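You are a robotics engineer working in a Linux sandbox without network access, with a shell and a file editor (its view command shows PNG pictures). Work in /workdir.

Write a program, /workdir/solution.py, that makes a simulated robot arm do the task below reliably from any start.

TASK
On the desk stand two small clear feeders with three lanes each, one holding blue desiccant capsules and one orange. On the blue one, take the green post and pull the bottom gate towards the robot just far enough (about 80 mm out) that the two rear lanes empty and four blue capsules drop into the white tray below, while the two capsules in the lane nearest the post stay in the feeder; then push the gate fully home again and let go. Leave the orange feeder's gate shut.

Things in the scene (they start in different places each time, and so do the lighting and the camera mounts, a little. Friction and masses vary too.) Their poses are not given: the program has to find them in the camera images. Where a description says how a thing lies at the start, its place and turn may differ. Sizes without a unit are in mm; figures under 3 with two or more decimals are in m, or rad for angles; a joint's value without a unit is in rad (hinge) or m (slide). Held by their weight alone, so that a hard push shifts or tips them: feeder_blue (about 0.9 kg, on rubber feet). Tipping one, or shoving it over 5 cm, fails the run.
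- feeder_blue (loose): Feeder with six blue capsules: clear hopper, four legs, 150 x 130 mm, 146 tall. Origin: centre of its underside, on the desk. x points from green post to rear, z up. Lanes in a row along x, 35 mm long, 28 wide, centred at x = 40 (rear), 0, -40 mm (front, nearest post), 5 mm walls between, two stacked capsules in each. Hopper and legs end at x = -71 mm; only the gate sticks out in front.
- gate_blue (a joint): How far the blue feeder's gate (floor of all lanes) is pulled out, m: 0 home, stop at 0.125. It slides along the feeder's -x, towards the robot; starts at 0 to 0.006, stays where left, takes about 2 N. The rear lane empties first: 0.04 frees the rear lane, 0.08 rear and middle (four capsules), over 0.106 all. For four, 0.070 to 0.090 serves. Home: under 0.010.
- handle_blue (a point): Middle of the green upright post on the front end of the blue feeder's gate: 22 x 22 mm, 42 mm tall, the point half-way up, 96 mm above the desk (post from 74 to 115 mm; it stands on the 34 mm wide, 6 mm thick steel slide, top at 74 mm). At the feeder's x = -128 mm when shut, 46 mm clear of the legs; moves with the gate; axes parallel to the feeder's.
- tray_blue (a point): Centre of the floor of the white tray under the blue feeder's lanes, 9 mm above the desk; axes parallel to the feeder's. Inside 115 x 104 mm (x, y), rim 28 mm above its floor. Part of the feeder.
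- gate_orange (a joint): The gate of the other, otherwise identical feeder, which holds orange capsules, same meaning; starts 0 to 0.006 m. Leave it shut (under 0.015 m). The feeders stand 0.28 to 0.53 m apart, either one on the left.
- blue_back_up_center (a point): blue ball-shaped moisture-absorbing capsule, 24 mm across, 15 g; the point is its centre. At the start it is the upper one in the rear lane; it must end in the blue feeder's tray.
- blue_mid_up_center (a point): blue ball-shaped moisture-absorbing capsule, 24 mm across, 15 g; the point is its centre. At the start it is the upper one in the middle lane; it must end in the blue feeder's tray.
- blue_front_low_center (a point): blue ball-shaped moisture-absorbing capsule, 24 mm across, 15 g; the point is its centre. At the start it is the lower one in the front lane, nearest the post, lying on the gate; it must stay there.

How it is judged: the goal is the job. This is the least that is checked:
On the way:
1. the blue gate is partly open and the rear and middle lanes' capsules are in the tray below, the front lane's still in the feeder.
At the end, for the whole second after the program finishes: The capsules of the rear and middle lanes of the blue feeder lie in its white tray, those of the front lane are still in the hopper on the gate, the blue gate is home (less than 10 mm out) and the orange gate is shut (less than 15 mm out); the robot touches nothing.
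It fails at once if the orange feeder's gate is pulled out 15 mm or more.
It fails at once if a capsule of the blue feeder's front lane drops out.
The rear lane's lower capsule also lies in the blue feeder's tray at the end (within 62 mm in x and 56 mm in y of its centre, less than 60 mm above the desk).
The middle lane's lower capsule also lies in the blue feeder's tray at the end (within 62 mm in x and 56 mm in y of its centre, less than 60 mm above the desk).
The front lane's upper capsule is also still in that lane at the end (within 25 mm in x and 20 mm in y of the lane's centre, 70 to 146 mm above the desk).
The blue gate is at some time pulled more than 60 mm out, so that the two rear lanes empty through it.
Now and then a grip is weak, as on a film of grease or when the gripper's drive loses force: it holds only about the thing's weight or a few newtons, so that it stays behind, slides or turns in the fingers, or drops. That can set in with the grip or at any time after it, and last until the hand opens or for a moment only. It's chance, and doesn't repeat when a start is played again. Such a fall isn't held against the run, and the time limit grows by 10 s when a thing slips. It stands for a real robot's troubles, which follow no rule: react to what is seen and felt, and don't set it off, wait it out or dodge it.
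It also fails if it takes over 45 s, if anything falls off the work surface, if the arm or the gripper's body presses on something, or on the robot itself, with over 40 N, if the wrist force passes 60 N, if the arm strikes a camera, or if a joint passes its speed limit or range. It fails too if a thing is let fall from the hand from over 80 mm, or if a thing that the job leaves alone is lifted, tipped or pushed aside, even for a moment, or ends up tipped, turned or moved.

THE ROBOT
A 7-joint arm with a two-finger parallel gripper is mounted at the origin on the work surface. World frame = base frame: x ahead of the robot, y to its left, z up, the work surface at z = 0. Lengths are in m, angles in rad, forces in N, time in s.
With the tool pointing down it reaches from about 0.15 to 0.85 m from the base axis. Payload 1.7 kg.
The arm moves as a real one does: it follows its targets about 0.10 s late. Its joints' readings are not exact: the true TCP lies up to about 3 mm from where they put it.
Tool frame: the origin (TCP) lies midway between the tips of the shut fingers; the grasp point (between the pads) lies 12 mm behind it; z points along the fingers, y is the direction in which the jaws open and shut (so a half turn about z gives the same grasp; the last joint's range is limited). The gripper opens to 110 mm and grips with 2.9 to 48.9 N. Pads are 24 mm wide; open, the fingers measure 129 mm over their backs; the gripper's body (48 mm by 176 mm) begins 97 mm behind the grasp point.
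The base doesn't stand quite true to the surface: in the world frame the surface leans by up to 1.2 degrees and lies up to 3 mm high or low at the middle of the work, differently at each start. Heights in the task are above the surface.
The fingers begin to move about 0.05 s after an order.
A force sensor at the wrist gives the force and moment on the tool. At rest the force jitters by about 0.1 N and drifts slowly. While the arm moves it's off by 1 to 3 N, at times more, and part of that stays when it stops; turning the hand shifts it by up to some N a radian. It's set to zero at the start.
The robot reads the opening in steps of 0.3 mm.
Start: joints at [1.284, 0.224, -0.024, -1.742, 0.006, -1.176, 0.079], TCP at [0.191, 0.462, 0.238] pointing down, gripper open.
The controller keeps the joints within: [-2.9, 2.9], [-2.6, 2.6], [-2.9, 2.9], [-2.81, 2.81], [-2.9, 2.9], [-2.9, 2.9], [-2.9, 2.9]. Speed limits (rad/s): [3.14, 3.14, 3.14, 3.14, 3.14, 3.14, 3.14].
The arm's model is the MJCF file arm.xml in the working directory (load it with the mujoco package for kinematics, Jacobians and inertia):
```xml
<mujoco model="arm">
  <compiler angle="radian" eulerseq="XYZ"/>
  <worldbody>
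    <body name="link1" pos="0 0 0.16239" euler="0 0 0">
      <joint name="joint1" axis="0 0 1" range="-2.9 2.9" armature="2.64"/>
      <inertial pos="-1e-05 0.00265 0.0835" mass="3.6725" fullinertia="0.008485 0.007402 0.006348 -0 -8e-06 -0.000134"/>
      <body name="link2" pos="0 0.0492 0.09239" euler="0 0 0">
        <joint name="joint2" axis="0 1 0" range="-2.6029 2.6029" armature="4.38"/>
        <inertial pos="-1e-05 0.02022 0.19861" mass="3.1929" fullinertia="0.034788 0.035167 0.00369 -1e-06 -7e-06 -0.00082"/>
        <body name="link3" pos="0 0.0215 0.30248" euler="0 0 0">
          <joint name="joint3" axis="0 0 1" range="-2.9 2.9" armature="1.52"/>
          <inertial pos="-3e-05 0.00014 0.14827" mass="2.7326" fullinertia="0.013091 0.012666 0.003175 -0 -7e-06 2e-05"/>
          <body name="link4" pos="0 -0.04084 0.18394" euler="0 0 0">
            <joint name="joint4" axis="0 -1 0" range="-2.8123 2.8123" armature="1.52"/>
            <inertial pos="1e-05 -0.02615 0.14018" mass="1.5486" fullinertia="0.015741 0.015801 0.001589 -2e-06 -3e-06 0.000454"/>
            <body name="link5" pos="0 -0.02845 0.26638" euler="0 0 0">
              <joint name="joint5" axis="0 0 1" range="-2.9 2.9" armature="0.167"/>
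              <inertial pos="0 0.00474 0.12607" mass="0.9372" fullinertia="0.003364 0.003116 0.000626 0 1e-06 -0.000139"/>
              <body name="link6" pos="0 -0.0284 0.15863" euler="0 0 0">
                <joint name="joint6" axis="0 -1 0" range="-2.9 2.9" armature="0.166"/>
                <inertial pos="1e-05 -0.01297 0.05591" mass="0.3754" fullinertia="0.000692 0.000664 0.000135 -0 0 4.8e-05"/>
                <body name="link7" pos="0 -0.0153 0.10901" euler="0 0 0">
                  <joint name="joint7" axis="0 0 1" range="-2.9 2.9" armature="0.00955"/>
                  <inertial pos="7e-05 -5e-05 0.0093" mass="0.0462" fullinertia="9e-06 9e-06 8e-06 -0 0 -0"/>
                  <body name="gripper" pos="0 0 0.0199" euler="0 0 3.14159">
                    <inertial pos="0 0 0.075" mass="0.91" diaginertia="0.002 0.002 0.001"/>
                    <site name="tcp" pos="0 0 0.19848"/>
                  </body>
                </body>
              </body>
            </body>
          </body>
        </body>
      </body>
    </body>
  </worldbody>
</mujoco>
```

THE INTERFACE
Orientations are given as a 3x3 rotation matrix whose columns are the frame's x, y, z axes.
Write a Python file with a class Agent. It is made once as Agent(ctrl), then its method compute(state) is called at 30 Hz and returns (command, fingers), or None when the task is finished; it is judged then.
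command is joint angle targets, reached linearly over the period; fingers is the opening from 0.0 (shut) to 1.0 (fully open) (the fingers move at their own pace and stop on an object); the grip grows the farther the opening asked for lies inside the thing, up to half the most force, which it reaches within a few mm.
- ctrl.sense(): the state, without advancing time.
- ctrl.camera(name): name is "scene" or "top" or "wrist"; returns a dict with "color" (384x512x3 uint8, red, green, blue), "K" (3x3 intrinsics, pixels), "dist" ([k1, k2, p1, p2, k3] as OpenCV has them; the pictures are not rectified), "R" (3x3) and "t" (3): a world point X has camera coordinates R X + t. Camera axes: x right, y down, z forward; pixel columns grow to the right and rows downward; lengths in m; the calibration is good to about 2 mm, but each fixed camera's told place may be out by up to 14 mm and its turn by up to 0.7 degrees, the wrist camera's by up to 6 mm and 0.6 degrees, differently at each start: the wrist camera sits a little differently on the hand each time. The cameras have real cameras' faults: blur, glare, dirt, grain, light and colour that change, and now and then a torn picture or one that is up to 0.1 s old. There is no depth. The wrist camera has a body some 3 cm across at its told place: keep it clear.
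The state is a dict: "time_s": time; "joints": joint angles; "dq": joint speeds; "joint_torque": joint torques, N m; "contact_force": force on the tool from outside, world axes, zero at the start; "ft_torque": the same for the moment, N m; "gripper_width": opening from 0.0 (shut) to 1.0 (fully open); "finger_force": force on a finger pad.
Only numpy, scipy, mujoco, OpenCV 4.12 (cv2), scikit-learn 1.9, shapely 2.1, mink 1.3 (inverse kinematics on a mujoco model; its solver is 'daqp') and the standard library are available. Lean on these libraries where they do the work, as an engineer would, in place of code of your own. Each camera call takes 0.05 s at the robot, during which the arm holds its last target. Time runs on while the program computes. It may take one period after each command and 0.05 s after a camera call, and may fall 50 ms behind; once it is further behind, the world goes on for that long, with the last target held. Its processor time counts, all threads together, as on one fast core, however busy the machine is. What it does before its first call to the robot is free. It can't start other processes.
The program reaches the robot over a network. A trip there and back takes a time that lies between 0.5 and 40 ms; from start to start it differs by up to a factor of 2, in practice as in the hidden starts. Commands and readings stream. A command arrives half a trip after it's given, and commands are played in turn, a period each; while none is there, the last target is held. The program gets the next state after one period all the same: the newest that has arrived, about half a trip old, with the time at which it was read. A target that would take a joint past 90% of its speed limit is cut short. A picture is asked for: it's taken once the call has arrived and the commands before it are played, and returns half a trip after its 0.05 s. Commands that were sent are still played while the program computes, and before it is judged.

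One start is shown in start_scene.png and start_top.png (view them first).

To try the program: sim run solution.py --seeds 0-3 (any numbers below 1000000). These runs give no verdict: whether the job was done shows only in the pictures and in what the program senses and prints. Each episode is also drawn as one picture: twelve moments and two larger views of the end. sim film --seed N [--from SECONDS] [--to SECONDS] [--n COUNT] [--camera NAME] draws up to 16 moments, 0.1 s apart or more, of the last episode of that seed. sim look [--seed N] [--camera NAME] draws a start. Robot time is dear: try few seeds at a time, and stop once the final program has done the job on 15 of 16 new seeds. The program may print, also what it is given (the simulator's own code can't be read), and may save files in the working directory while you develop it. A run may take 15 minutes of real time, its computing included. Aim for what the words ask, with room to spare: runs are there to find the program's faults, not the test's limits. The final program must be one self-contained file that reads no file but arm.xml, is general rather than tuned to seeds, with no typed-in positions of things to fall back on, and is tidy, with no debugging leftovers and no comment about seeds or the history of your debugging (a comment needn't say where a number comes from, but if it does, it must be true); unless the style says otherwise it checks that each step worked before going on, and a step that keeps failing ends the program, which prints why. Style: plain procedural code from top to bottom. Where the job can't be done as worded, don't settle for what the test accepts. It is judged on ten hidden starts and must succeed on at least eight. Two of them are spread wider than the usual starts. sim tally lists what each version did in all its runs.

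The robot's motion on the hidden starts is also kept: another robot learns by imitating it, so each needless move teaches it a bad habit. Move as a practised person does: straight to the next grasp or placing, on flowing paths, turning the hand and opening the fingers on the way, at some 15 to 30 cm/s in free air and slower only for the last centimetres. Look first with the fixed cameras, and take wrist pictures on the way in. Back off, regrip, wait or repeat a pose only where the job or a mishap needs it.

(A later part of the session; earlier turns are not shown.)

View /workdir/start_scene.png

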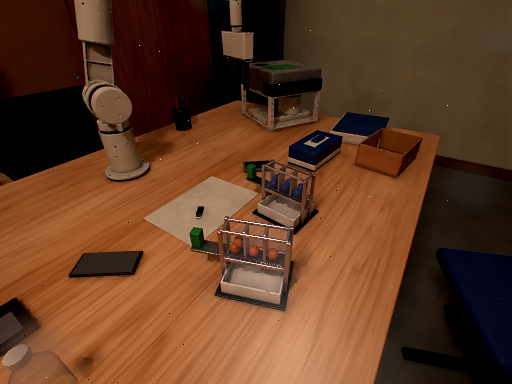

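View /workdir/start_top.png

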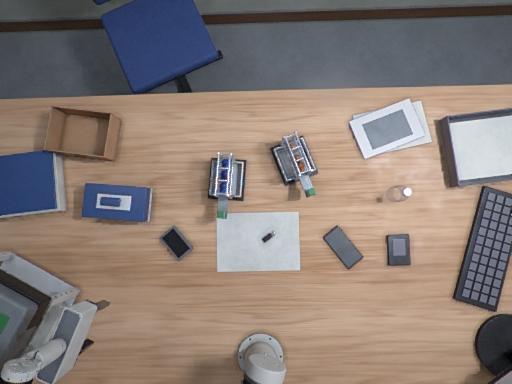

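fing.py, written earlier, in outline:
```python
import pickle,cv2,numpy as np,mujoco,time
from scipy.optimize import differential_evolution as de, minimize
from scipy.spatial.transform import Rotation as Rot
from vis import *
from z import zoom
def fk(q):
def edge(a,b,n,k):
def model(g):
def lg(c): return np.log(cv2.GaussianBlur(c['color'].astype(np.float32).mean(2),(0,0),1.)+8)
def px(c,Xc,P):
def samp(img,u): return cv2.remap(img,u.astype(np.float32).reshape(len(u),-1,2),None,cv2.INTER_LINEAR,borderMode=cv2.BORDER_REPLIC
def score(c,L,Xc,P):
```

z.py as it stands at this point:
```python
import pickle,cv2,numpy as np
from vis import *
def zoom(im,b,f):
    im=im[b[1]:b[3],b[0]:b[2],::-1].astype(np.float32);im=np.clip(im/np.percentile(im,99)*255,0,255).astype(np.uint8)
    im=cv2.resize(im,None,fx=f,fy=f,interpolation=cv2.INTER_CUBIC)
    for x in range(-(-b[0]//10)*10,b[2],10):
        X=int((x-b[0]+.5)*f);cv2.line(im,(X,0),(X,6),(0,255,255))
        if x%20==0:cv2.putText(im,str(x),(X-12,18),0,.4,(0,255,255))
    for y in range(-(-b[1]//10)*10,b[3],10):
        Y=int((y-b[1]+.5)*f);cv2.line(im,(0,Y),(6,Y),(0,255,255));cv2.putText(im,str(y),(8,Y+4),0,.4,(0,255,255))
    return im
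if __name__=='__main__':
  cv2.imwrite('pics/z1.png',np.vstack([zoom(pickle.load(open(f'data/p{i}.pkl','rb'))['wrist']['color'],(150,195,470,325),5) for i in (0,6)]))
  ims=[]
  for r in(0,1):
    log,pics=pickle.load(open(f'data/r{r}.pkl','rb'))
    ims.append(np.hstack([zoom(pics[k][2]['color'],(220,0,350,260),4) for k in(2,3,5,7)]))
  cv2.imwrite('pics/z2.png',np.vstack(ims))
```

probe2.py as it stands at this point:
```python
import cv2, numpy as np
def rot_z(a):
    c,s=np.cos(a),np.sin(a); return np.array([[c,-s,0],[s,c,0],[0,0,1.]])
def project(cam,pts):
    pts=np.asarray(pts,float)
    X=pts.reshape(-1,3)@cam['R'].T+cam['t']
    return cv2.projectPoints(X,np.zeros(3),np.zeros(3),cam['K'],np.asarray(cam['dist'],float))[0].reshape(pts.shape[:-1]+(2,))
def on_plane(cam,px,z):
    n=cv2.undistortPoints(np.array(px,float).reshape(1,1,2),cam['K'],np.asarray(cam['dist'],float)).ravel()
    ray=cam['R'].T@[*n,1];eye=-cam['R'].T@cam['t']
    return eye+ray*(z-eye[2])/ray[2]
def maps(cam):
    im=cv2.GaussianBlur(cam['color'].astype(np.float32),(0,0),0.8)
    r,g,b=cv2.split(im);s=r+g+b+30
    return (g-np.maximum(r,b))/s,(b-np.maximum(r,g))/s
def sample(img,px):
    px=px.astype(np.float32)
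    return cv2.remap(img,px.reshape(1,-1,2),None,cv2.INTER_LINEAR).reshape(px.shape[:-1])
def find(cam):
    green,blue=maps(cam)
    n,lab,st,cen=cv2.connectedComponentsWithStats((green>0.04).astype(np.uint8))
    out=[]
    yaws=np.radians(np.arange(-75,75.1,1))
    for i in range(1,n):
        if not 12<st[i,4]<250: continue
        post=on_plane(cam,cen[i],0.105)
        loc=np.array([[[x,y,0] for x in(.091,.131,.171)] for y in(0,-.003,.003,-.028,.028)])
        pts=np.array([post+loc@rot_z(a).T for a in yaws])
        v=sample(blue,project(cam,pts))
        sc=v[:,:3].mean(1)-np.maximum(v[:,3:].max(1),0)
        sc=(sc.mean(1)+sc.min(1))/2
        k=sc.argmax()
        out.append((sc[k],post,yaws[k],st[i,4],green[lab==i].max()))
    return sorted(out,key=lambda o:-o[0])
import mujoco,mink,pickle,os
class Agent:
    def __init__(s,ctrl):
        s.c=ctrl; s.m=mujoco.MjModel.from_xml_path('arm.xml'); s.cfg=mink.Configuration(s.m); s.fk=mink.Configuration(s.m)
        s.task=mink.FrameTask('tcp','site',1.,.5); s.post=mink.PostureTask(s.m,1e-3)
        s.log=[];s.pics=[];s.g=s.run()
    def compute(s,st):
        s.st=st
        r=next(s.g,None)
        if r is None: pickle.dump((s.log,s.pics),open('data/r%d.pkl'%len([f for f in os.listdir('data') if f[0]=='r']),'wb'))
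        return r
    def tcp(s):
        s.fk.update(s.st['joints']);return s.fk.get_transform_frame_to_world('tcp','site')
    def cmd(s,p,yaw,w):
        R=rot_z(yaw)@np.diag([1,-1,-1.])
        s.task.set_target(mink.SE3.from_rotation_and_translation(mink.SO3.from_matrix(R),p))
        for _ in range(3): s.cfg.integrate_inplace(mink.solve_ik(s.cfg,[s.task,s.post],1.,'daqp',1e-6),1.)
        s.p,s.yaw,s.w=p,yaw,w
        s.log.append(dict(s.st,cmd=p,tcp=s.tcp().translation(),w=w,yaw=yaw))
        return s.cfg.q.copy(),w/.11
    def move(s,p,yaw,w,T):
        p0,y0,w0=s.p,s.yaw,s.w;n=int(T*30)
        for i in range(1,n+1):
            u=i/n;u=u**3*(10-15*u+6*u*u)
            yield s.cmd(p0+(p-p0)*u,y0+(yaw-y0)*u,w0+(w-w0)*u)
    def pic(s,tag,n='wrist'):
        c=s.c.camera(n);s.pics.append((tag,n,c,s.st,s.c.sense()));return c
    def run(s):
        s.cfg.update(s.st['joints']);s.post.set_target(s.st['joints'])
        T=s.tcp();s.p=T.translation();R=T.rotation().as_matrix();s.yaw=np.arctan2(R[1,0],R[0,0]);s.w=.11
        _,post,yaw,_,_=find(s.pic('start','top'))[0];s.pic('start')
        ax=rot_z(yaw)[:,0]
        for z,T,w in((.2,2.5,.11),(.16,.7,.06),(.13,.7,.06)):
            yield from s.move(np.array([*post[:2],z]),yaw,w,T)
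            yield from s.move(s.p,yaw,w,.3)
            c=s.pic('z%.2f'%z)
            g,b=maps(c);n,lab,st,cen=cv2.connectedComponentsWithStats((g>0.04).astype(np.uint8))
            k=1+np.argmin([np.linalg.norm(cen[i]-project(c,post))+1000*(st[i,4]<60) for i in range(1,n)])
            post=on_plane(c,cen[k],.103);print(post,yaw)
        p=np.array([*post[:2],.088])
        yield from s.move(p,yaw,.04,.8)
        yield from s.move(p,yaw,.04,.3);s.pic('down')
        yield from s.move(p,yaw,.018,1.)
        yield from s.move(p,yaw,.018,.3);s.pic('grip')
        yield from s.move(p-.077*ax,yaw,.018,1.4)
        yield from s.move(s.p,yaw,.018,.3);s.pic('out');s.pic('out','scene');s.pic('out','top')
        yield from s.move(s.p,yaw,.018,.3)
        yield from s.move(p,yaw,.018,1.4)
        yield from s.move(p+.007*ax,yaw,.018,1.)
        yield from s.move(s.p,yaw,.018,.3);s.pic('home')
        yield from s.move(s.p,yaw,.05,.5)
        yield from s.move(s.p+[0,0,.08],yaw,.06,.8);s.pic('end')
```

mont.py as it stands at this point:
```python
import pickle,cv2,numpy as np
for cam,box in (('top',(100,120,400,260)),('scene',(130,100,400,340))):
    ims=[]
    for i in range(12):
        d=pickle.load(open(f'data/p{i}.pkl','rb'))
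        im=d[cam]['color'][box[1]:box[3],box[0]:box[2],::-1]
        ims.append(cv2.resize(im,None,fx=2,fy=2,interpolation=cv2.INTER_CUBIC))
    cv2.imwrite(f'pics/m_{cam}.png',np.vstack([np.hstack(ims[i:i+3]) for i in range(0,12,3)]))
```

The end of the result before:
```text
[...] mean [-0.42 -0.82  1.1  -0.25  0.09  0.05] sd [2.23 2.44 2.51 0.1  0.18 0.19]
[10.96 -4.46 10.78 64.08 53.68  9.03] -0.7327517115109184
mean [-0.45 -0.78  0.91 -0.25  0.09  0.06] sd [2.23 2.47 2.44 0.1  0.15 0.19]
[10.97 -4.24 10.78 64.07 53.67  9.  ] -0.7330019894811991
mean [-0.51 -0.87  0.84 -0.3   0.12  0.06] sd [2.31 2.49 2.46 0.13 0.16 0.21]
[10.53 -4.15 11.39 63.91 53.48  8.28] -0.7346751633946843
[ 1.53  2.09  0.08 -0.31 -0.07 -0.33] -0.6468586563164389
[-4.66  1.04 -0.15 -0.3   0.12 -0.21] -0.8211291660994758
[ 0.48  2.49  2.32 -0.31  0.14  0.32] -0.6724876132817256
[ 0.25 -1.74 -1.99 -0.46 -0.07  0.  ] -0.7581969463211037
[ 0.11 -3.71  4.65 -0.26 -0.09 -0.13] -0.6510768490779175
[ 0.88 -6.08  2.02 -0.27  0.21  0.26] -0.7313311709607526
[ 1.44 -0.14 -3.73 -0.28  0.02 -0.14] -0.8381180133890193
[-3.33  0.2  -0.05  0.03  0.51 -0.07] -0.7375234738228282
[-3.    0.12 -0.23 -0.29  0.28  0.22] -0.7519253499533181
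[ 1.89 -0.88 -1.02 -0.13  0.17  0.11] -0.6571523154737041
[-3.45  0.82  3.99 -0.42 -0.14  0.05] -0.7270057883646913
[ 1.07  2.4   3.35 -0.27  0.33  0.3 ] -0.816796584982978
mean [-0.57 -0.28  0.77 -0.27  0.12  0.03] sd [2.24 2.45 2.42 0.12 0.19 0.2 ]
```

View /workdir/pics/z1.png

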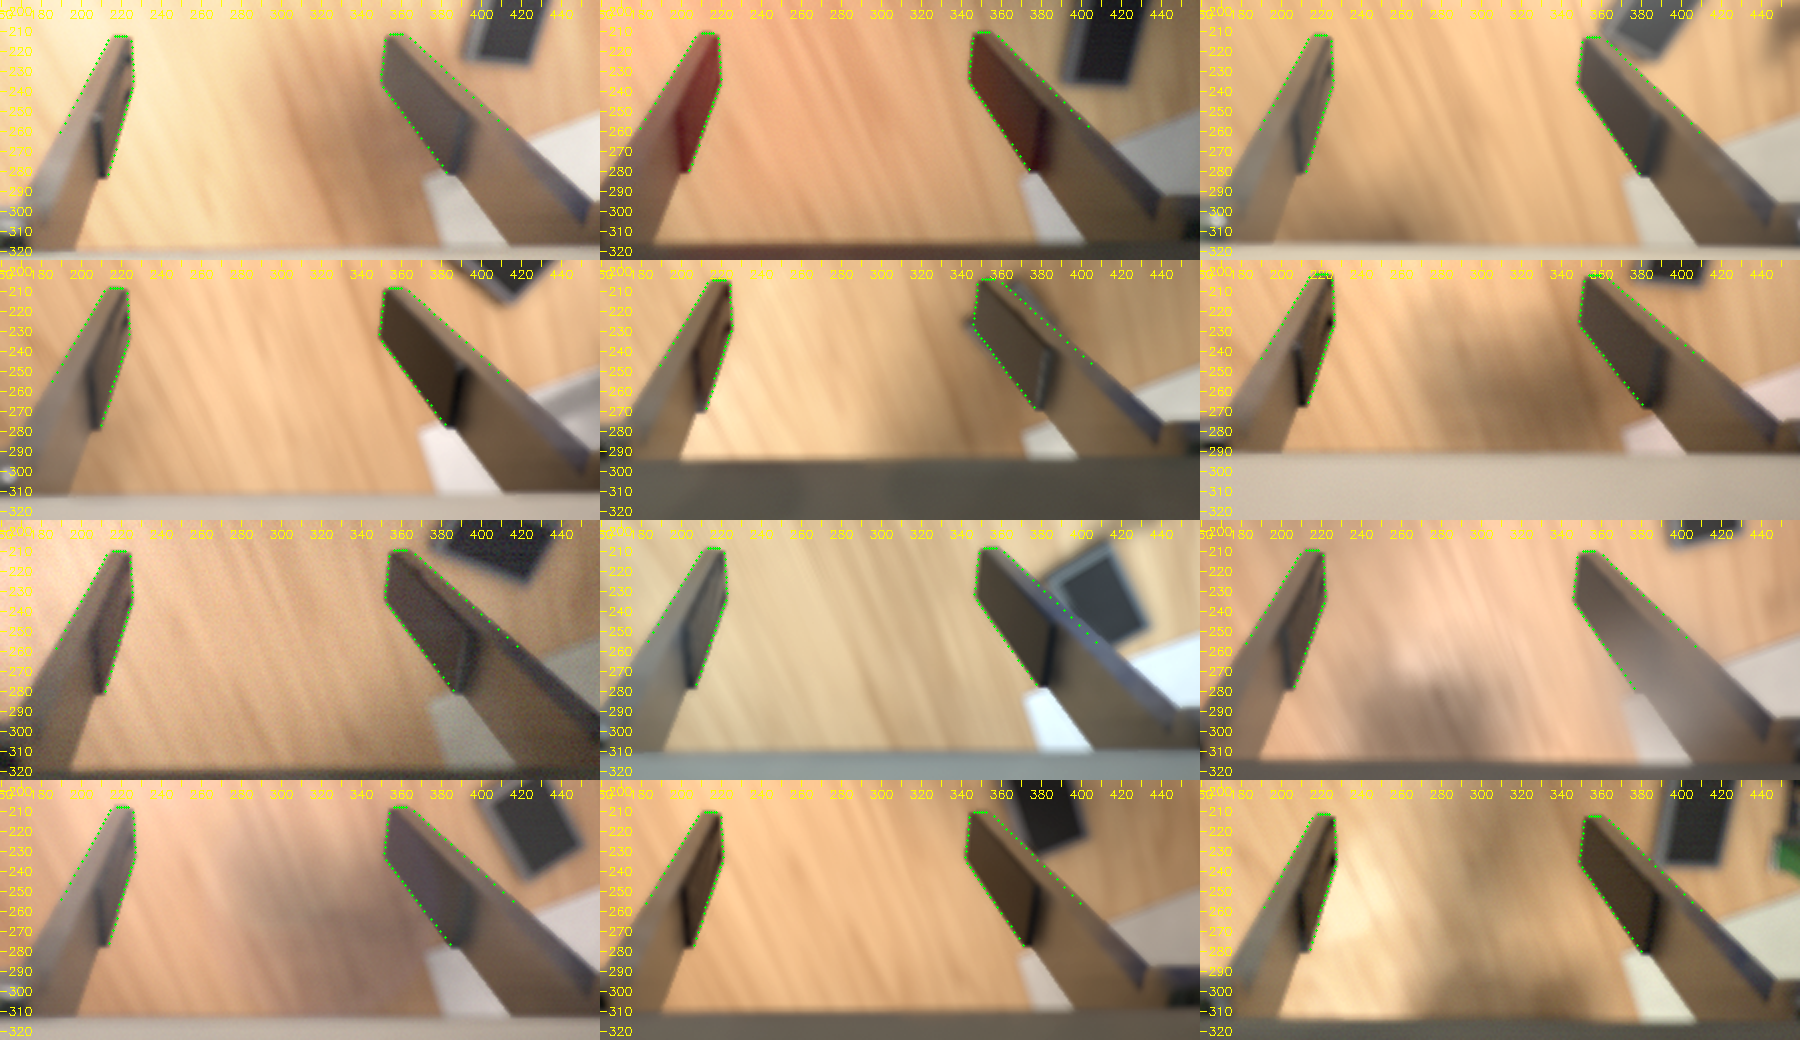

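```bash
cd /workdir; cat > feed.py <<'E'
from fing import *
def fmodel():
    E=[]
    for s in(-1,1):
        E+=[edge((-9,55*s,-4),(9,55*s,-4),(0,-1.5*s,0),8),
            edge((-11,55*s,-7),(-11,55*s,-52),(0,-1.5*s,0),14),
            edge((11,57*s,-4),(11,62*s,-4),(1.5,0,0),6),
            edge((11,64*s,-8),(11,64*s,-60),(.7,1.2*s,0),12)]
    return np.concatenate(E)
def calib(c,q):
    p,R=fk(q);Xc=(fmodel()@R.T+p)@c['R'].T+c['t'];L=lg(c)
    r=de(lambda P:-score(c,L,Xc,np.c_[P.T,0*P.T]),[(-10,10)]*3,vectorized=True,updating='deferred',polish=False,seed=0,maxiter=40,tol=1e-3)
    return r.x*1e-3
def ridge(a,b,n,k):
    p=np.linspace(a,b,k);n=np.array(n)
    return np.concatenate([np.stack([p,p+n],1),np.stack([p,p-n],1)])*1e-3
def hop(g):
    ry,rz,bx,bz,fx,px_,py,pz=g
    E=[ridge((-58,s*ry,rz),(40,s*ry,rz),(0,3.5,0),10) for s in(-1,1)]
    E+=[ridge((s*bx,-10,bz),(s*bx,10,bz),(4.5,0,0),5) for s in(-1,1)]
    E+=[ridge((fx,-12,rz),(fx,12,rz),(3.5,0,0),5)]
    E+=[edge((-70,py,pz),(60,py,pz),(0,2.5,0),14)]
    E+=[edge((px_,38,pz),(px_,62,pz),(-2.5,0,0),7)]
    return np.concatenate(E)
def postm(h):
    w,xf,xr,zt=h
    return np.concatenate([edge((xf,-8,zt),(xf,8,zt),(1.5,0,0),6),edge((xr,-8,74),(xr,8,74),(-1.5,0,0),6),
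      edge((-8,-w,zt),(8,-w,zt),(0,1.5,0),6),edge((9,w,76),(-6,w,105),(0,-1.5,0),6)])
def proj(c,X):
    X=X@c['R'].T+c['t'];return X[...,:2]/X[...,2:]*np.diag(c['K'])[:2]+c['K'][:2,2]
def place(M,P,shift):
    R=Rot.from_euler('z',P[:,3]).as_matrix()
    return np.einsum('nij,nkpj->nkpi',R,M[None]+shift[:,None,None,None]*np.array([1,0,0]))+P[:,None,None,:3]
def parts(c,g,h,P):
    return proj(c,place(hop(g),P,.128+P[:,4])),proj(c,place(postm(h),P,0*P[:,4]))
def sc(c,L,G,g,h,P):
    a,b=parts(c,g,h,P);v=samp(L,a);w=samp(G,b)
    return np.tanh((v[...,0]-v[...,1])/.3).mean(1)+.7*np.tanh((w[...,0]-w[...,1])/.08).mean(1)
if __name__=='__main__':
  V=[]
  for r in(0,1):
    log,pics=pickle.load(open(f'data/r{r}.pkl','rb'))
    dt=calib(pics[1][2],pics[1][3]['joints']);print(dt*1e3)
    vs=[]
    for k in(2,3,4,5):
        c=dict(pics[k][2]);c['t']=c['t']+dt;vs.append((c,lg(c),maps(c)[0]))
    V.append((vs,np.r_[log[-1]['cmd'][:2]-.007*rot_z(log[-1]['yaw'])[:2,0],0,log[-1]['yaw'],.003]))
  g=np.array([19,144,20,140,-63,-75,65,4.]);h=np.array([11,-11,11,115.])
  B=np.array([.012,.012,.012,.07,.006])
  def fit(vs,P0):
    return de(lambda P:-np.mean([sc(*v,g,h,P.T) for v in vs],0),list(zip(P0-B,P0+B)),vectorized=True,updating='deferred',polish=False,seed=0,maxiter=100,tol=1e-3)
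  sh=lambda x:x*[1e3,1e3,1e3,57.3,1e3]
  for it in range(3):
    Ps=[fit(*v).x for v in V];print([sh(p) for p in Ps])
    r=de(lambda x:-np.mean([sc(*v,x,h,P[None]) for (vs,_),P in zip(V,Ps) for v in vs]),list(zip(g-4,g+4)),maxiter=15,popsize=8,polish=False,seed=0);g=r.x;print(g,r.fun)
  ims=[]
  for (vs,P0),P in zip(V,Ps):
    row=[]
    for v in vs:
        r=fit([v],P0);print(sh(r.x),r.fun)
        im=zoom(v[0]['color'],(220,0,350,260),3)
        for u in np.concatenate([q[0].reshape(-1,2) for q in parts(v[0],g,h,P[None])]): cv2.circle(im,tuple(((u-[220,0]+.5)*3).astype(int)),1,(0,0,255),-1)
        row.append(im)
    ims.append(np.hstack(row))
  cv2.imwrite('pics/z2.png',np.vstack(ims))
E
python3 feed.py
```

View /workdir/pics/z2.png

```text
[-4.04  1.73 -1.07]
[0.67 3.55 1.09]
[array([ 491.99, -209.46,    2.3 ,   16.41,   -0.71]), array([506.54, 306.96,   5.7 , -14.26,  -1.16])]
[ 17.56 147.81  19.46 140.42 -62.48 -75.57  66.32   7.85] -0.9109356999397278
[array([ 491.9 , -209.36,    1.94,   16.06,   -0.52]), array([506.56, 306.94,   5.61, -14.31,  -1.3 ])]
[ 17.31 148.69  20.01 143.29 -62.57 -75.85  66.76   7.43] -0.9172018766403198
[array([ 491.24, -209.56,    0.68,   16.04,   -0.08]), array([505.62, 306.78,   3.93, -14.19,  -0.46])]
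[ 17.73 147.84  19.69 143.66 -62.97 -76.59  66.73   9.61] -0.923113226890564
[ 490.64 -209.51   -0.01   16.03    0.4 ] -0.9533324837684631
[ 491.52 -209.18    1.26   15.83   -0.27] -1.0353349447250366
[ 491.05 -209.71    0.55   16.03    0.42] -1.0257349014282227
[ 490.39 -210.51   -2.     16.11    1.77] -1.0101858377456665
[505.31 306.91   2.84 -14.55   0.06] -0.9149174690246582
[505.49 306.57   3.88 -14.25  -0.34] -0.9020552635192871
[504.67 306.46   1.73 -14.04   0.32] -0.8566527366638184
[502.83 306.63   0.14 -13.59   2.21] -0.8291190266609192
```

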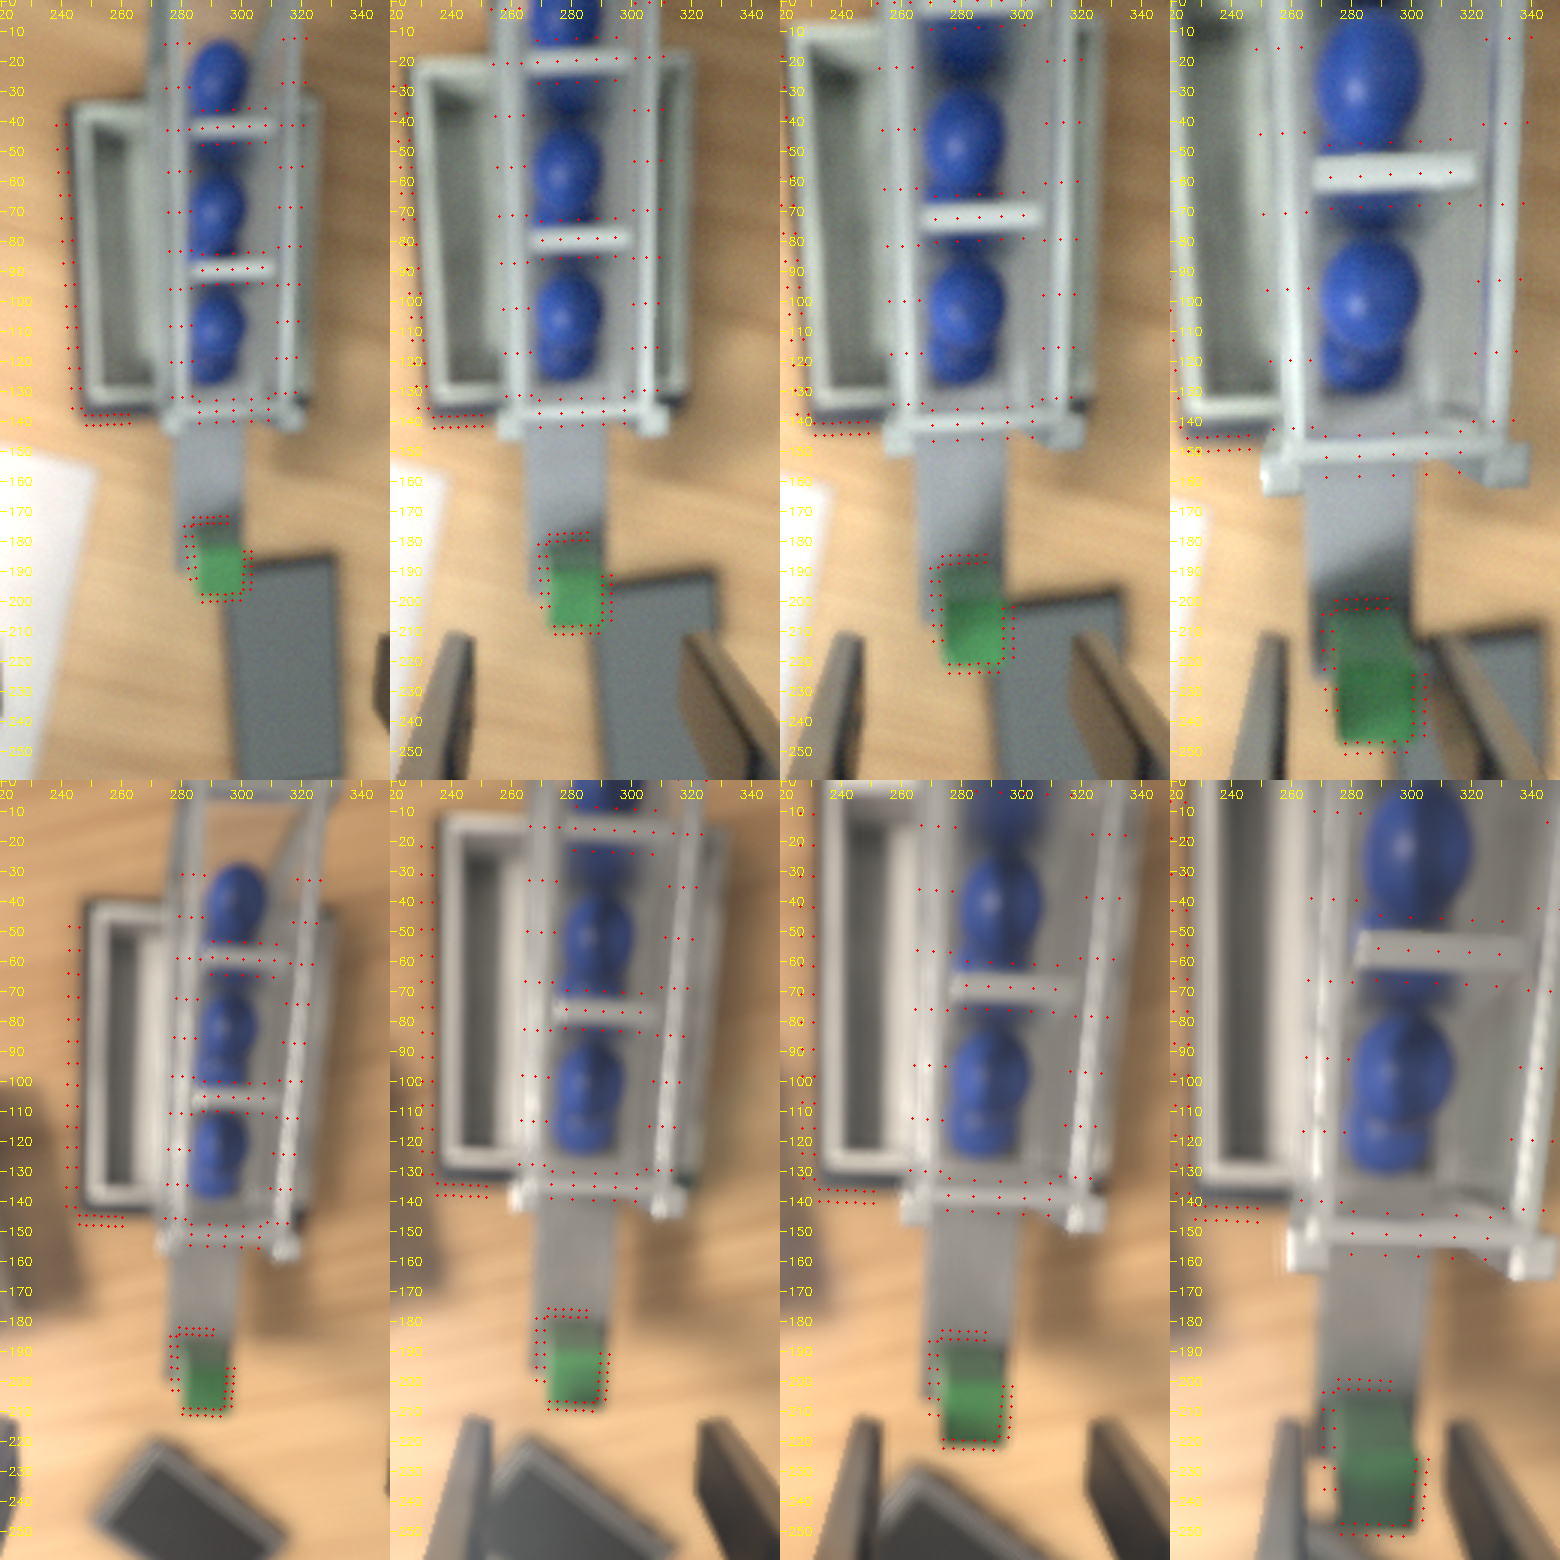

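```bash
cd /workdir; cat > solution.py <<'E'
"""Dispense four capsules from the blue feeder: pull its gate out 80 mm, push it home, let go.

The top camera picks the feeder, the wrist camera refines its pose on the way in, and the
gate is slid by its post with the jaws across the slide. Every step is a generator that
yields one robot command per control period; job() strings the steps together.
"""
from types import SimpleNamespace

import cv2
import mink
import mujoco
import numpy as np
from scipy.interpolate import CubicHermiteSpline
from scipy.optimize import differential_evolution
from scipy.spatial.transform import Rotation

PERIOD = 1 / 30
UP = np.array([0.0, 0.0, 1.0])
STILL = np.zeros(3)

# The feeder in its own frame (m).
POST_X = -0.128
POST_SEEN_Z = 0.103         # height of the middle of the green patch seen from above
LANES_X = (-0.040, 0.0, 0.040)
CAPSULE_Z = 0.105
GRIP_Z = 0.089              # TCP height: pads on the post, tips well above the slide

# Gate travel (m).
GATE_OUT = 0.080
GATE_OUT_OK = (0.074, 0.088)
GATE_HOME_OK = 0.005

# Finger openings (m).
FULL_OPENING = 0.110
CLEAR_OPENING = 0.046
READY_OPENING = 0.036
GRIP_OPENING = 0.018
HELD_WIDTH = (0.020, 0.026)

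# Motion (m/s), and feel.
TRAVEL_SPEED = 0.31
SLIDE_SPEED = 0.11
CREEP_SPEED = 0.012
CREEP_BEFORE, CREEP_BEYOND = 0.003, 0.006   # stretch around home that is felt out slowly (m)
STOP_MOMENT = 0.25          # rise in wrist moment that marks the gate's end stop (N m)
YIELD_GAIN = 0.001          # the hand gives way across the slide (m/s per N) ...
YIELD_DEADBAND = 0.7        # ... to forces above this (N)
BUMP_FORCE = 15.0           # N

# Vision.
GREEN_LEVEL = 0.03
BLUE_LEVEL = 0.06
MIN_MATCH = 0.3
TRIES = 4


class JobFailed(Exception):
    """A step kept failing; the message says why."""


# ---------------------------------------------------------------- geometry and pictures

def turn(yaw):
    return Rotation.from_rotvec(np.multiply.outer(yaw, UP)).as_matrix()


def in_world(feeder, local):
    return feeder.origin + np.asarray(local) @ turn(feeder.yaw).T


def over_post(feeder, height):
    return in_world(feeder, [POST_X - feeder.gate, 0.0, height])


def to_pixels(cam, points):
    seen = points.reshape(-1, 3) @ cam["R"].T + cam["t"]
    if np.any(cam["dist"]):
        pixels = cv2.projectPoints(seen, STILL, STILL, cam["K"], cam["dist"])[0]
    else:
        pixels = seen[:, :2] / seen[:, 2:] * np.diag(cam["K"])[:2] + cam["K"][:2, 2]
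    return pixels.reshape(points.shape[:-1] + (2,))


def on_plane(cam, pixel, height):
    """The world point at this height that shows at the pixel."""
    x, y = cv2.undistortPoints(np.reshape(pixel, (1, 1, 2)), cam["K"], cam["dist"]).ravel()
    ray, eye = cam["R"].T @ [x, y, 1.0], -cam["R"].T @ cam["t"]
    return eye + ray * (height - eye[2]) / ray[2]


def sample(cam, channel, points):
    """The channel's values where the world points show."""
    grid = to_pixels(cam, points).astype(np.float32).reshape(len(points), -1, 2)
    values = cv2.remap(cam[channel], grid, None, cv2.INTER_LINEAR, borderMode=cv2.BORDER_REPLICATE)
    return values.reshape(points.shape[:-1])


def add_channels(cam):
    """Add greenness, blueness and log brightness, which depend little on the exposure."""
    red, green, blue = cv2.split(cv2.GaussianBlur(cam["color"].astype(np.float32), (0, 0), 0.9))
    total = red + green + blue + 24
    return dict(cam, green=np.maximum((green - np.maximum(red, blue)) / total, 0),
                blue=(blue - np.maximum(red, green)) / total, bright=np.log(total))


def take_picture(bot, name):
    cam = add_channels(bot.ctrl.camera(name))
    if name == "wrist":
        cam["t"] = cam["t"] + bot.camera_shift
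    return cam


def green_spots(cam, min_area, max_area):
    """Where the post-sized green patches stand in the world."""
    _, _, stats, centres = cv2.connectedComponentsWithStats(np.uint8(cam["green"] > GREEN_LEVEL))
    return [on_plane(cam, centre, POST_SEEN_Z)
            for centre, area in zip(centres[1:], stats[1:, cv2.CC_STAT_AREA]) if min_area < area < max_area]


# ---------------------------------------------------------------- edge templates
# A template is a list of point pairs; the first of each pair should show the higher value.

def edge(start, end, across, count):
    """Pairs astride a line given in mm; `across` points to the higher side."""
    line = np.linspace(start, end, count)
    return np.stack([line + across, line - across], axis=1) / 1000


def bar(start, end, across, count):
    """Pairs for a thin bright bar given in mm."""
    half = np.array(across) / 2
    return np.concatenate([edge(start + side * half, end + side * half, -side * half, count) for side in (-1, 1)])


# Outline of the fully open fingers, in the tool frame.
FINGERS = np.concatenate([part for side in (-1, 1) for part in (
    edge((-9, 55 * side, -4), (9, 55 * side, -4), np.array([0, -1.5 * side, 0]), 8),
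    edge((-11, 55 * side, -7), (-11, 55 * side, -52), np.array([0, -1.5 * side, 0]), 14),
    edge((11, 57 * side, -4), (11, 62 * side, -4), np.array([1.5, 0, 0]), 6),
    edge((11, 64 * side, -8), (11, 64 * side, -60), np.array([0.7, 1.2 * side, 0]), 12))])

# The hopper's top rails and cross bars and the dark base plate's rim, in the feeder's frame.
HOPPER = np.concatenate([
    bar((-58, -17.7, 147), (30, -17.7, 147), (0, 3.5, 0), 8),
    bar((-58, 17.7, 147), (30, 17.7, 147), (0, 3.5, 0), 8),
    bar((20, -10, 143), (20, 10, 143), (4.5, 0, 0), 4),
    bar((-20, -10, 143), (-20, 10, 143), (4.5, 0, 0), 4),
    bar((-63, -12, 147), (-63, 12, 147), (3.5, 0, 0), 4),
    edge((-70, 65, 8), (60, 65, 8), np.array([0, 2.5, 0]), 12),
    edge((-75, 38, 8), (-75, 62, 8), np.array([-2.5, 0, 0]), 6)])

# The post's outline as the wrist camera sees it, about the post's axis. The foot counts
# most, because the top lies in deep shadow between shut fingers.
POST = np.concatenate([
    edge((10, -8, 74), (10, 8, 74), np.array([-2, 0, 0]), 10),
    edge((-11, -8, 115), (-11, 8, 115), np.array([2, 0, 0]), 6),
    edge((-8, -11, 115), (8, -11, 115), np.array([0, 2, 0]), 5),
    edge((9, 11, 78), (-6, 11, 105), np.array([0, -2, 0]), 5)])


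def match(cam, channel, pairs):
    """Score (-1 to 1) of each placement of a template; pairs is placements x pairs x 2 x 3."""
    values = sample(cam, channel, pairs)
    contrast = {"bright": 0.3, "green": 0.06}[channel]
    return np.tanh((values[..., 0] - values[..., 1]) / contrast).mean(axis=1)


def placed(template, origins, yaws):
    points = template.reshape(-1, 3) @ turn(yaws).transpose(0, 2, 1) + origins[:, None]
    return points.reshape((-1,) + template.shape)


def best_fit(score, guess, reach):
    """Maximise a vectorised score within guess +- reach."""
    guess, reach = np.array(guess), np.array(reach)
    result = differential_evolution(lambda x: -score(x.T), list(zip(guess - reach, guess + reach)), x0=guess,
                                    popsize=10, maxiter=30, tol=0.002, seed=0, polish=False,
                                    vectorized=True, updating="deferred")
    return result.x, -result.fun


# ---------------------------------------------------------------- perception

def spot_blue_feeder(cam):
    """The feeder whose green post has a narrow row of three blue capsules behind it, or None."""
    yaws = np.radians(np.arange(-75.0, 76.0))
    rows = np.array([[[x - POST_X, y, 0.0] for x in LANES_X] for y in (-0.003, 0.0, 0.003, -0.028, 0.028)])
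    found, best = None, BLUE_LEVEL
    for post in green_spots(cam, 12, 400):
        blue = sample(cam, "blue", placed(rows, np.tile(post, (len(yaws), 1)), yaws))
        lanes = blue[:, :3].mean(axis=1) - np.maximum(blue[:, 3:].max(axis=1), 0)
        scores = (lanes.mean(axis=1) + lanes.min(axis=1)) / 2
        if scores.max() > best:
            best, yaw = scores.max(), yaws[scores.argmax()]
            found = SimpleNamespace(origin=post - turn(yaw) @ [POST_X, 0, POST_SEEN_Z], yaw=yaw, gate=0.0)
    return found


def find_blue_feeder(bot):
    for _ in range(2 * TRIES):
        feeder = spot_blue_feeder(take_picture(bot, "top"))
        if feeder is not None:
            return feeder
    raise JobFailed("the top camera shows no feeder with blue capsules")


def calibrate_wrist_camera(bot):
    """Find how far the camera sits from its told place, from where the open fingers show."""
    position, rotation = hand_pose(bot)
    outline = FINGERS @ rotation.T + position
    for _ in range(TRIES):
        cam = take_picture(bot, "wrist")
        shift, score = best_fit(lambda shifts: match(cam, "bright", outline + (shifts @ cam["R"])[:, None, None]),
                                STILL, [0.009] * 3)
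        if score > MIN_MATCH:
            return shift
    print("The fingers do not show clearly; using the wrist camera's told place.")
    return STILL


def fit_feeder(cam, feeder):
    """The feeder's pose and gate travel in a wrist picture, near the earlier estimate, or None."""
    expected = over_post(feeder, POST_SEEN_Z)
    spots = [spot for spot in green_spots(cam, 80, 4000) if np.linalg.norm(spot - expected) < 0.06]
    if not spots:
        return None
    spot = min(spots, key=lambda spot: np.linalg.norm(spot - expected))

    def origins(poses):
        return poses[:, :3] + turn(poses[:, 3])[:, :, 0] * (poses[:, 4:] - POST_X)

    def score(poses):
        return (0.6 * match(cam, "bright", placed(HOPPER, origins(poses), poses[:, 3]))
                + 0.4 * match(cam, "green", placed(POST, poses[:, :3], poses[:, 3])))

    # A pose is the desk point under the post, the yaw and the gate travel.
    pose, quality = best_fit(score, [spot[0], spot[1], feeder.origin[2], feeder.yaw, feeder.gate],
                             [0.008, 0.008, 0.013, 0.09, 0.009])
    if quality < MIN_MATCH:
        return None
    return SimpleNamespace(origin=origins(pose[None])[0], yaw=pose[3], gate=pose[4])


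def look_at_feeder(bot, feeder):
    for _ in range(TRIES):
        cam = take_picture(bot, "wrist")
        fitted = fit_feeder(cam, feeder)
        if fitted is not None:
            return fitted, cam
    raise JobFailed("the wrist camera does not show the feeder where it should be")


def fit_gate(cam, feeder):
    """The gate's travel, from where the post shows along the slide, or None."""
    gates, sides = (grid.ravel() for grid in np.meshgrid(np.arange(-0.010, 0.110, 0.0005),
                                                         np.arange(-0.004, 0.0041, 0.002)))
    feet = in_world(feeder, np.c_[POST_X - gates, sides, np.zeros_like(gates)])
    scores = match(cam, "green", placed(POST, feet, np.full(len(gates), feeder.yaw)))
    return gates[scores.argmax()] if scores.max() > MIN_MATCH / 2 else None


def look_at_gate(bot, feeder):
    for _ in range(2):
        gate = fit_gate(take_picture(bot, "wrist"), feeder)
        if gate is not None:
            return gate
    return None


def blue_lanes(cam, feeder):
    """Whether the front, middle and rear lane each show a blue capsule."""
    spots = np.array([[[x + dx, 0.0, z] for dx in (-0.005, 0.0, 0.005) for z in (0.090, CAPSULE_Z)] for x in LANES_X])
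    blue = np.quantile(sample(cam, "blue", in_world(feeder, spots)), 0.7, axis=1)
    return (blue > max(BLUE_LEVEL, 0.4 * blue.max())).tolist()


# ---------------------------------------------------------------- motion

def hand_pose(bot):
    bot.measured.update(bot.state["joints"])
    pose = bot.measured.get_transform_frame_to_world("tcp", "site")
    return pose.translation(), pose.rotation().as_matrix()


def finger_gap(bot):
    return bot.state["gripper_width"] * FULL_OPENING


def command(bot):
    """The joint and finger targets for the wanted place, yaw and opening, tool pointing down."""
    rotation = mink.SO3.from_matrix(turn(bot.yaw) @ np.diag([1.0, -1.0, -1.0]))
    bot.reach.set_target(mink.SE3.from_rotation_and_translation(rotation, bot.position))
    for _ in range(2):
        step = mink.solve_ik(bot.planned, [bot.reach, bot.posture], 1.0, "daqp", damping=1e-6)
        bot.planned.integrate_inplace(step, 1.0)
    return bot.planned.q.copy(), bot.opening / FULL_OPENING


def curve(start, end, start_rate, end_rate, duration):
    """One point per period on a cubic that joins two states."""
    steps = max(round(duration / PERIOD), 1)
    spline = CubicHermiteSpline([0, steps * PERIOD], [start, end], [start_rate, end_rate])
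    return spline(np.arange(1, steps + 1) * PERIOD)


def time_for(distance, top_speed):
    return max(1.5 * abs(distance) / top_speed, 0.35)


def move(bot, position, yaw, opening, duration, end_velocity=STILL):
    """Move through free air, carrying on from the present velocity."""
    force = bot.state["contact_force"]
    for point in curve([*bot.position, bot.yaw, bot.opening], [*position, yaw, opening],
                       [*bot.velocity, 0, 0], [*end_velocity, 0, 0], duration):
        bot.position, bot.yaw, bot.opening = point[:3], point[3], point[4]
        yield command(bot)
        if np.linalg.norm(bot.state["contact_force"] - force) > BUMP_FORCE:
            raise JobFailed("the hand bumped into something")
    bot.velocity = end_velocity


def settle(bot):
    """Let the lagging arm arrive at its target."""
    for _ in range(8):
        if np.linalg.norm(hand_pose(bot)[0] - bot.position) < 0.0015:
            return
        yield command(bot)


# ---------------------------------------------------------------- steps of the job

def approach(bot, feeder):
    """Swing over the post and sink around it in one motion, correcting from wrist pictures."""
    above = over_post(feeder, 0.19)
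    yield from move(bot, above, feeder.yaw, 0.080,
                    time_for(np.linalg.norm(above - bot.position), TRAVEL_SPEED), -0.11 * UP)
    feeder, cam = look_at_feeder(bot, feeder)
    if not blue_lanes(cam, feeder)[0]:
        raise JobFailed("the feeder under the hand shows no blue capsules")
    return (yield from descend(bot, feeder))


def descend(bot, feeder):
    yield from move(bot, over_post(feeder, 0.125), feeder.yaw, 0.056, 0.55, -0.09 * UP)
    feeder, _ = look_at_feeder(bot, feeder)
    yield from move(bot, over_post(feeder, GRIP_Z), feeder.yaw, READY_OPENING, 0.55)
    yield from settle(bot)
    return feeder


def grip(bot):
    """Shut the fingers; returns whether the post is between them."""
    bot.free_force = bot.state["contact_force"]
    bot.opening = GRIP_OPENING
    for _ in range(24):
        yield command(bot)
        if finger_gap(bot) < HELD_WIDTH[1] and bot.state["finger_force"] > 8.0:
            break
    return HELD_WIDTH[0] < finger_gap(bot) < HELD_WIDTH[1]


def let_go(bot):
    bot.opening = CLEAR_OPENING
    for _ in range(24):
        yield command(bot)
        if finger_gap(bot) > READY_OPENING:
            return
    raise JobFailed("the fingers do not open")


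def slide(bot, feeder, goal):
    """Slide the held gate to the goal, giving way across the slide; home is found by feel.

    Returns False as soon as the post escapes from the fingers.
    """
    along, across, _ = turn(feeder.yaw).T
    start, stroke, going_home = bot.position, feeder.gate - goal, goal == 0.0
    duration = time_for(stroke, SLIDE_SPEED)
    if going_home:
        slow_from = max(stroke - CREEP_BEFORE, 0.001)
        path = np.r_[curve(0.0, slow_from, 0.0, CREEP_SPEED, duration),
                     np.arange(slow_from, stroke + CREEP_BEYOND, CREEP_SPEED * PERIOD)[1:]]
    else:
        path = curve(0.0, stroke, 0.0, 0.0, duration)

    give, moments = np.zeros(3), []
    for travel in path:
        load = bot.state["contact_force"] - bot.free_force
        load -= along * (load @ along)
        give += YIELD_GAIN * PERIOD * (load - np.clip(load, -YIELD_DEADBAND, YIELD_DEADBAND))
        bot.position = start + along * travel + give
        yield command(bot)
        if finger_gap(bot) < HELD_WIDTH[0]:
            return False
        if going_home:
            # The moment is far steadier than the force while the arm moves.
            moments.append(bot.state["ft_torque"] @ across)
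            reached = (hand_pose(bot)[0] - start) @ along
            near_home = reached > max(stroke - CREEP_BEYOND, 0.003)
            if near_home and moments[-1] - np.median(moments[-20:]) > STOP_MOMENT:
                bot.position = start + along * reached + give
                break
    yield from settle(bot)
    return True


def return_to_post(bot, feeder):
    """After a slip, run the open fingers along the slide until they flank the post."""
    for _ in range(TRIES):
        gate = look_at_gate(bot, feeder)
        if gate is not None:
            feeder.gate = gate
        target = over_post(feeder, GRIP_Z)
        distance = np.linalg.norm(target - bot.position)
        if gate is not None and distance < 0.003:
            feeder.gate -= (bot.position - target) @ turn(feeder.yaw)[:, 0] * 0
            return
        yield from move(bot, target, feeder.yaw, READY_OPENING, time_for(distance, 0.15))
        yield from settle(bot)
    raise JobFailed("the post cannot be found again after a slip")


def pull_gate_out(bot, feeder):
    """Ends with the gate out and the post still held."""
    for _ in range(TRIES):
        if (yield from grip(bot)) and (yield from slide(bot, feeder, GATE_OUT)):
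            gate = look_at_gate(bot, feeder)
            if gate is not None and GATE_OUT_OK[0] < gate < GATE_OUT_OK[1]:
                print(f"Gate pulled {gate * 1000:.0f} mm out.")
                feeder.gate = gate
                return
        print("The post slipped while pulling; taking it again.")
        yield from let_go(bot)
        yield from return_to_post(bot, feeder)
    raise JobFailed("the gate does not come out with the hand")


def push_gate_home(bot, feeder):
    """Starts with the post held; ends with the gate home and the fingers open."""
    held = True
    for _ in range(TRIES):
        pushed = held and (yield from slide(bot, feeder, 0.0))
        yield from let_go(bot)
        gate = look_at_gate(bot, feeder) if pushed else None
        if gate is not None and gate < GATE_HOME_OK:
            feeder.gate = gate
            return
        print("The post slipped while pushing; taking it again.")
        yield from return_to_post(bot, feeder)
        held = yield from grip(bot)
    raise JobFailed("the gate does not go home")


def job(bot):
    bot.planned.update(bot.state["joints"])
    bot.posture.set_target(bot.state["joints"])
    bot.position, rotation = hand_pose(bot)
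    bot.yaw = np.arctan2(rotation[1, 0], rotation[0, 0])

    try:
        feeder = find_blue_feeder(bot)
        bot.camera_shift = calibrate_wrist_camera(bot)
        feeder = yield from approach(bot, feeder)
        for _ in range(2):
            yield from pull_gate_out(bot, feeder)
            yield from push_gate_home(bot, feeder)

            # Rising clear of the post also brings all three lanes into the wrist camera's view.
            yield from move(bot, bot.position + 0.095 * UP, bot.yaw, 0.056, 0.7)
            yield from settle(bot)
            feeder, cam = look_at_feeder(bot, feeder)
            front, middle, rear = blue_lanes(cam, feeder)
            if not front:
                raise JobFailed("the front lane looks empty")
            if not middle and not rear and feeder.gate < GATE_HOME_OK + 0.002:
                print(f"Done: rear lanes empty, front lane full, gate {feeder.gate * 1000:.0f} mm from home.")
                return
            print("The rear lanes are not empty or the gate is not home; going again.")
            feeder = yield from descend(bot, feeder)
        raise JobFailed("the rear lanes are still not empty with the gate home")
    except JobFailed as reason:
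        print(f"Stopping: {reason}.")
        bot.position, bot.opening = hand_pose(bot)[0], max(bot.opening, CLEAR_OPENING)
        for _ in range(12):
            yield command(bot)


class Agent:
    def __init__(self, ctrl):
        model = mujoco.MjModel.from_xml_path("arm.xml")
        self.bot = SimpleNamespace(
            ctrl=ctrl, state=None, planned=mink.Configuration(model), measured=mink.Configuration(model),
            reach=mink.FrameTask("tcp", "site", position_cost=1.0, orientation_cost=0.5),
            posture=mink.PostureTask(model, cost=1e-3),
            position=None, yaw=None, velocity=STILL, opening=FULL_OPENING, free_force=None, camera_shift=STILL)
        self.steps = job(self.bot)

    def compute(self, state):
        self.bot.state = state
        return next(self.steps, None)
E
sed -i '/\[:, 0\] \* 0$/d' solution.py
cat > wrap.txt <<'E'

import pickle,os,time
_A=Agent;LOG=[];PICS=[];FITS=[]
_tp=take_picture
def take_picture(bot,name):
    c=_tp(bot,name);PICS.append(('%.1f'%bot.state['time_s'],name,{k:c[k] for k in('color','K','dist','R','t')},bot.state));return c
_bf=best_fit
def best_fit(s,g,r):
    t=time.process_time();x,q=_bf(s,g,r);k=np.array([1e3,1e3,1e3,57.3,1e3])[:len(x)]
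    print('  fit',(x*k).round(1),'d',((x-g)*k).round(1),'q %.2f %.0fms'%(q,(time.process_time()-t)*1e3));return x,q
_fg=fit_gate
def fit_gate(c,f):
    g=_fg(c,f);FITS.append((len(PICS)-1,dict(vars(f))));print('  gate',g if g is None else round(g*1e3,1));return g
class Agent(_A):
    def compute(s,st):
        r=_A.compute(s,st);b=s.bot
        LOG.append(dict(st,cmd=b.position.copy(),tcp=hand_pose(b)[0],w=b.opening,yaw=b.yaw))
        if r is None:
            take_picture(b,'top');take_picture(b,'scene')
            n=len([f for f in os.listdir('data') if f[0]=='r']);print('log',n)
            pickle.dump((LOG,PICS),open('data/r%d.pkl'%n,'wb'));pickle.dump(FITS,open('data/g%d.pkl'%n,'wb'))
        return r
E
cat > off.py <<'E'
import pickle,time,numpy as np,solution as S
np.set_printoptions(precision=1,suppress=True)
for i in range(12):
    d=pickle.load(open(f'data/p{i}.pkl','rb'));o=[]
    for n in('top','scene'):
        f=S.spot_blue_feeder(S.add_channels(d[n]));o.append(f and (S.over_post(f,0)[:2]*1e3,round(np.degrees(f.yaw))))
    class C:
        def camera(s,n):return d[n]
    a=S.Agent(C());a.bot.state=d['st'];t=time.process_time();print(i,o,S.calibrate_wrist_camera(a.bot)*1e3,round(time.process_time()-t,3))
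for r in(0,1):
    log,pics=pickle.load(open(f'data/r{r}.pkl','rb'))
    d={'wrist':pics[1][2]};a.bot.state=pics[1][3];sh=S.calibrate_wrist_camera(a.bot)
    f=S.spot_blue_feeder(S.add_channels(pics[0][2]))
    for k in(2,3,4,5,6,7,10,11):
        c=S.add_channels(pics[k][2]);c['t']=c['t']+sh;t=time.process_time()
        if k in(2,3,4,11): f=S.fit_feeder(c,f);print(pics[k][0],S.over_post(f,0)*1e3,'%.1f %.1f'%(np.degrees(f.yaw),f.gate*1e3),S.blue_lanes(c,f),round(time.process_time()-t,3))
        else: print(pics[k][0],S.fit_gate(c,f),round(time.process_time()-t,3))
E
OMP_NUM_THREADS=1 python3 off.py
```

```text
0 [(array([526.6, 321.5]), -16), (array([498.6, 345.3]), -15)] [ 1.8  2.5 -0.6] 0.01
1 [(array([ 485.4, -190.5]), 15), (array([ 511.8, -222.5]), 17)] [-3.9  1.6 -0.5] 0.008
2 [(array([518.3, 313.9]), -13), (array([-465.1, 1053.2]), -29)] [0.6 3.3 1.7] 0.007
3 [(array([ 470.8, -137.5]), 3), (array([  8.1, 778.1]), -22)] [ 0.1 -0.6 -2.8] 0.008
4 [(array([541.7, 134.7]), -15), (array([536.9, 136.9]), -20)] [-0.  -3.3  5. ] 0.007
5 [(array([ 456.7, -222.4]), -8), (array([1014.9, -218.1]), 53)] [ 1.2 -5.4  1.2] 0.008
6 [(array([502.2, 174.2]), -4), None] [ 1.7  0.5 -4.2] 0.008
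7 [(array([508.7, -50. ]), -9), (array([511.4, -46.8]), -16)] [-1.6 -0.2 -0.1] 0.007
8 [(array([521.1, 177.3]), 11), (array([-190.1,  708.6]), -34)] [-2.2  1.1 -0.7] 0.01
9 [(array([ 496.6, -251.4]), 7), None] [ 2.4 -0.7 -1.2] 0.012
10 [(array([557.3, 182.5]), -12), (array([560.7, 189.7]), -15)] [-4.1  2.   5. ] 0.017
11 [(array([423.6, 258.1]), -15), (array([445.6, 223.1]), -21)] [1.8 3.2 2.8] 0.013
z0.20 [ 491.1 -209.5    2.4] 16.3 -0.1 [True, True, True] 0.022
z0.16 [ 492.  -209.2    4.3] 16.2 -0.9 [True, True, True] 0.021
z0.13 [ 492.1 -209.6    4.5] 16.4 -0.5 [True, True, False] 0.021
down -0.001999999999999993 0.002
grip -0.002999999999999994 0.002
out 0.07400000000000008 0.002
home -0.01 0.002
end [ 498.5 -205.     3.8] 14.9 -1.3 [True, False, False] 0.021
z0.20 [505.8 306.7   5.7] -14.4 -0.8 [True, True, True] 0.02
z0.16 [506.1 306.4   6.1] -14.1 -1.4 [True, True, True] 0.021
z0.13 [505.6 306.8   5.3] -14.1 -0.3 [True, True, True] 0.021
down -0.0004999999999999918 0.003
grip -0.0004999999999999918 0.002
out 0.07800000000000008 0.002
home -0.007499999999999998 0.002
end [513.7 303.6   7.3] -13.0 -4.7 [True, False, False] 0.021
```

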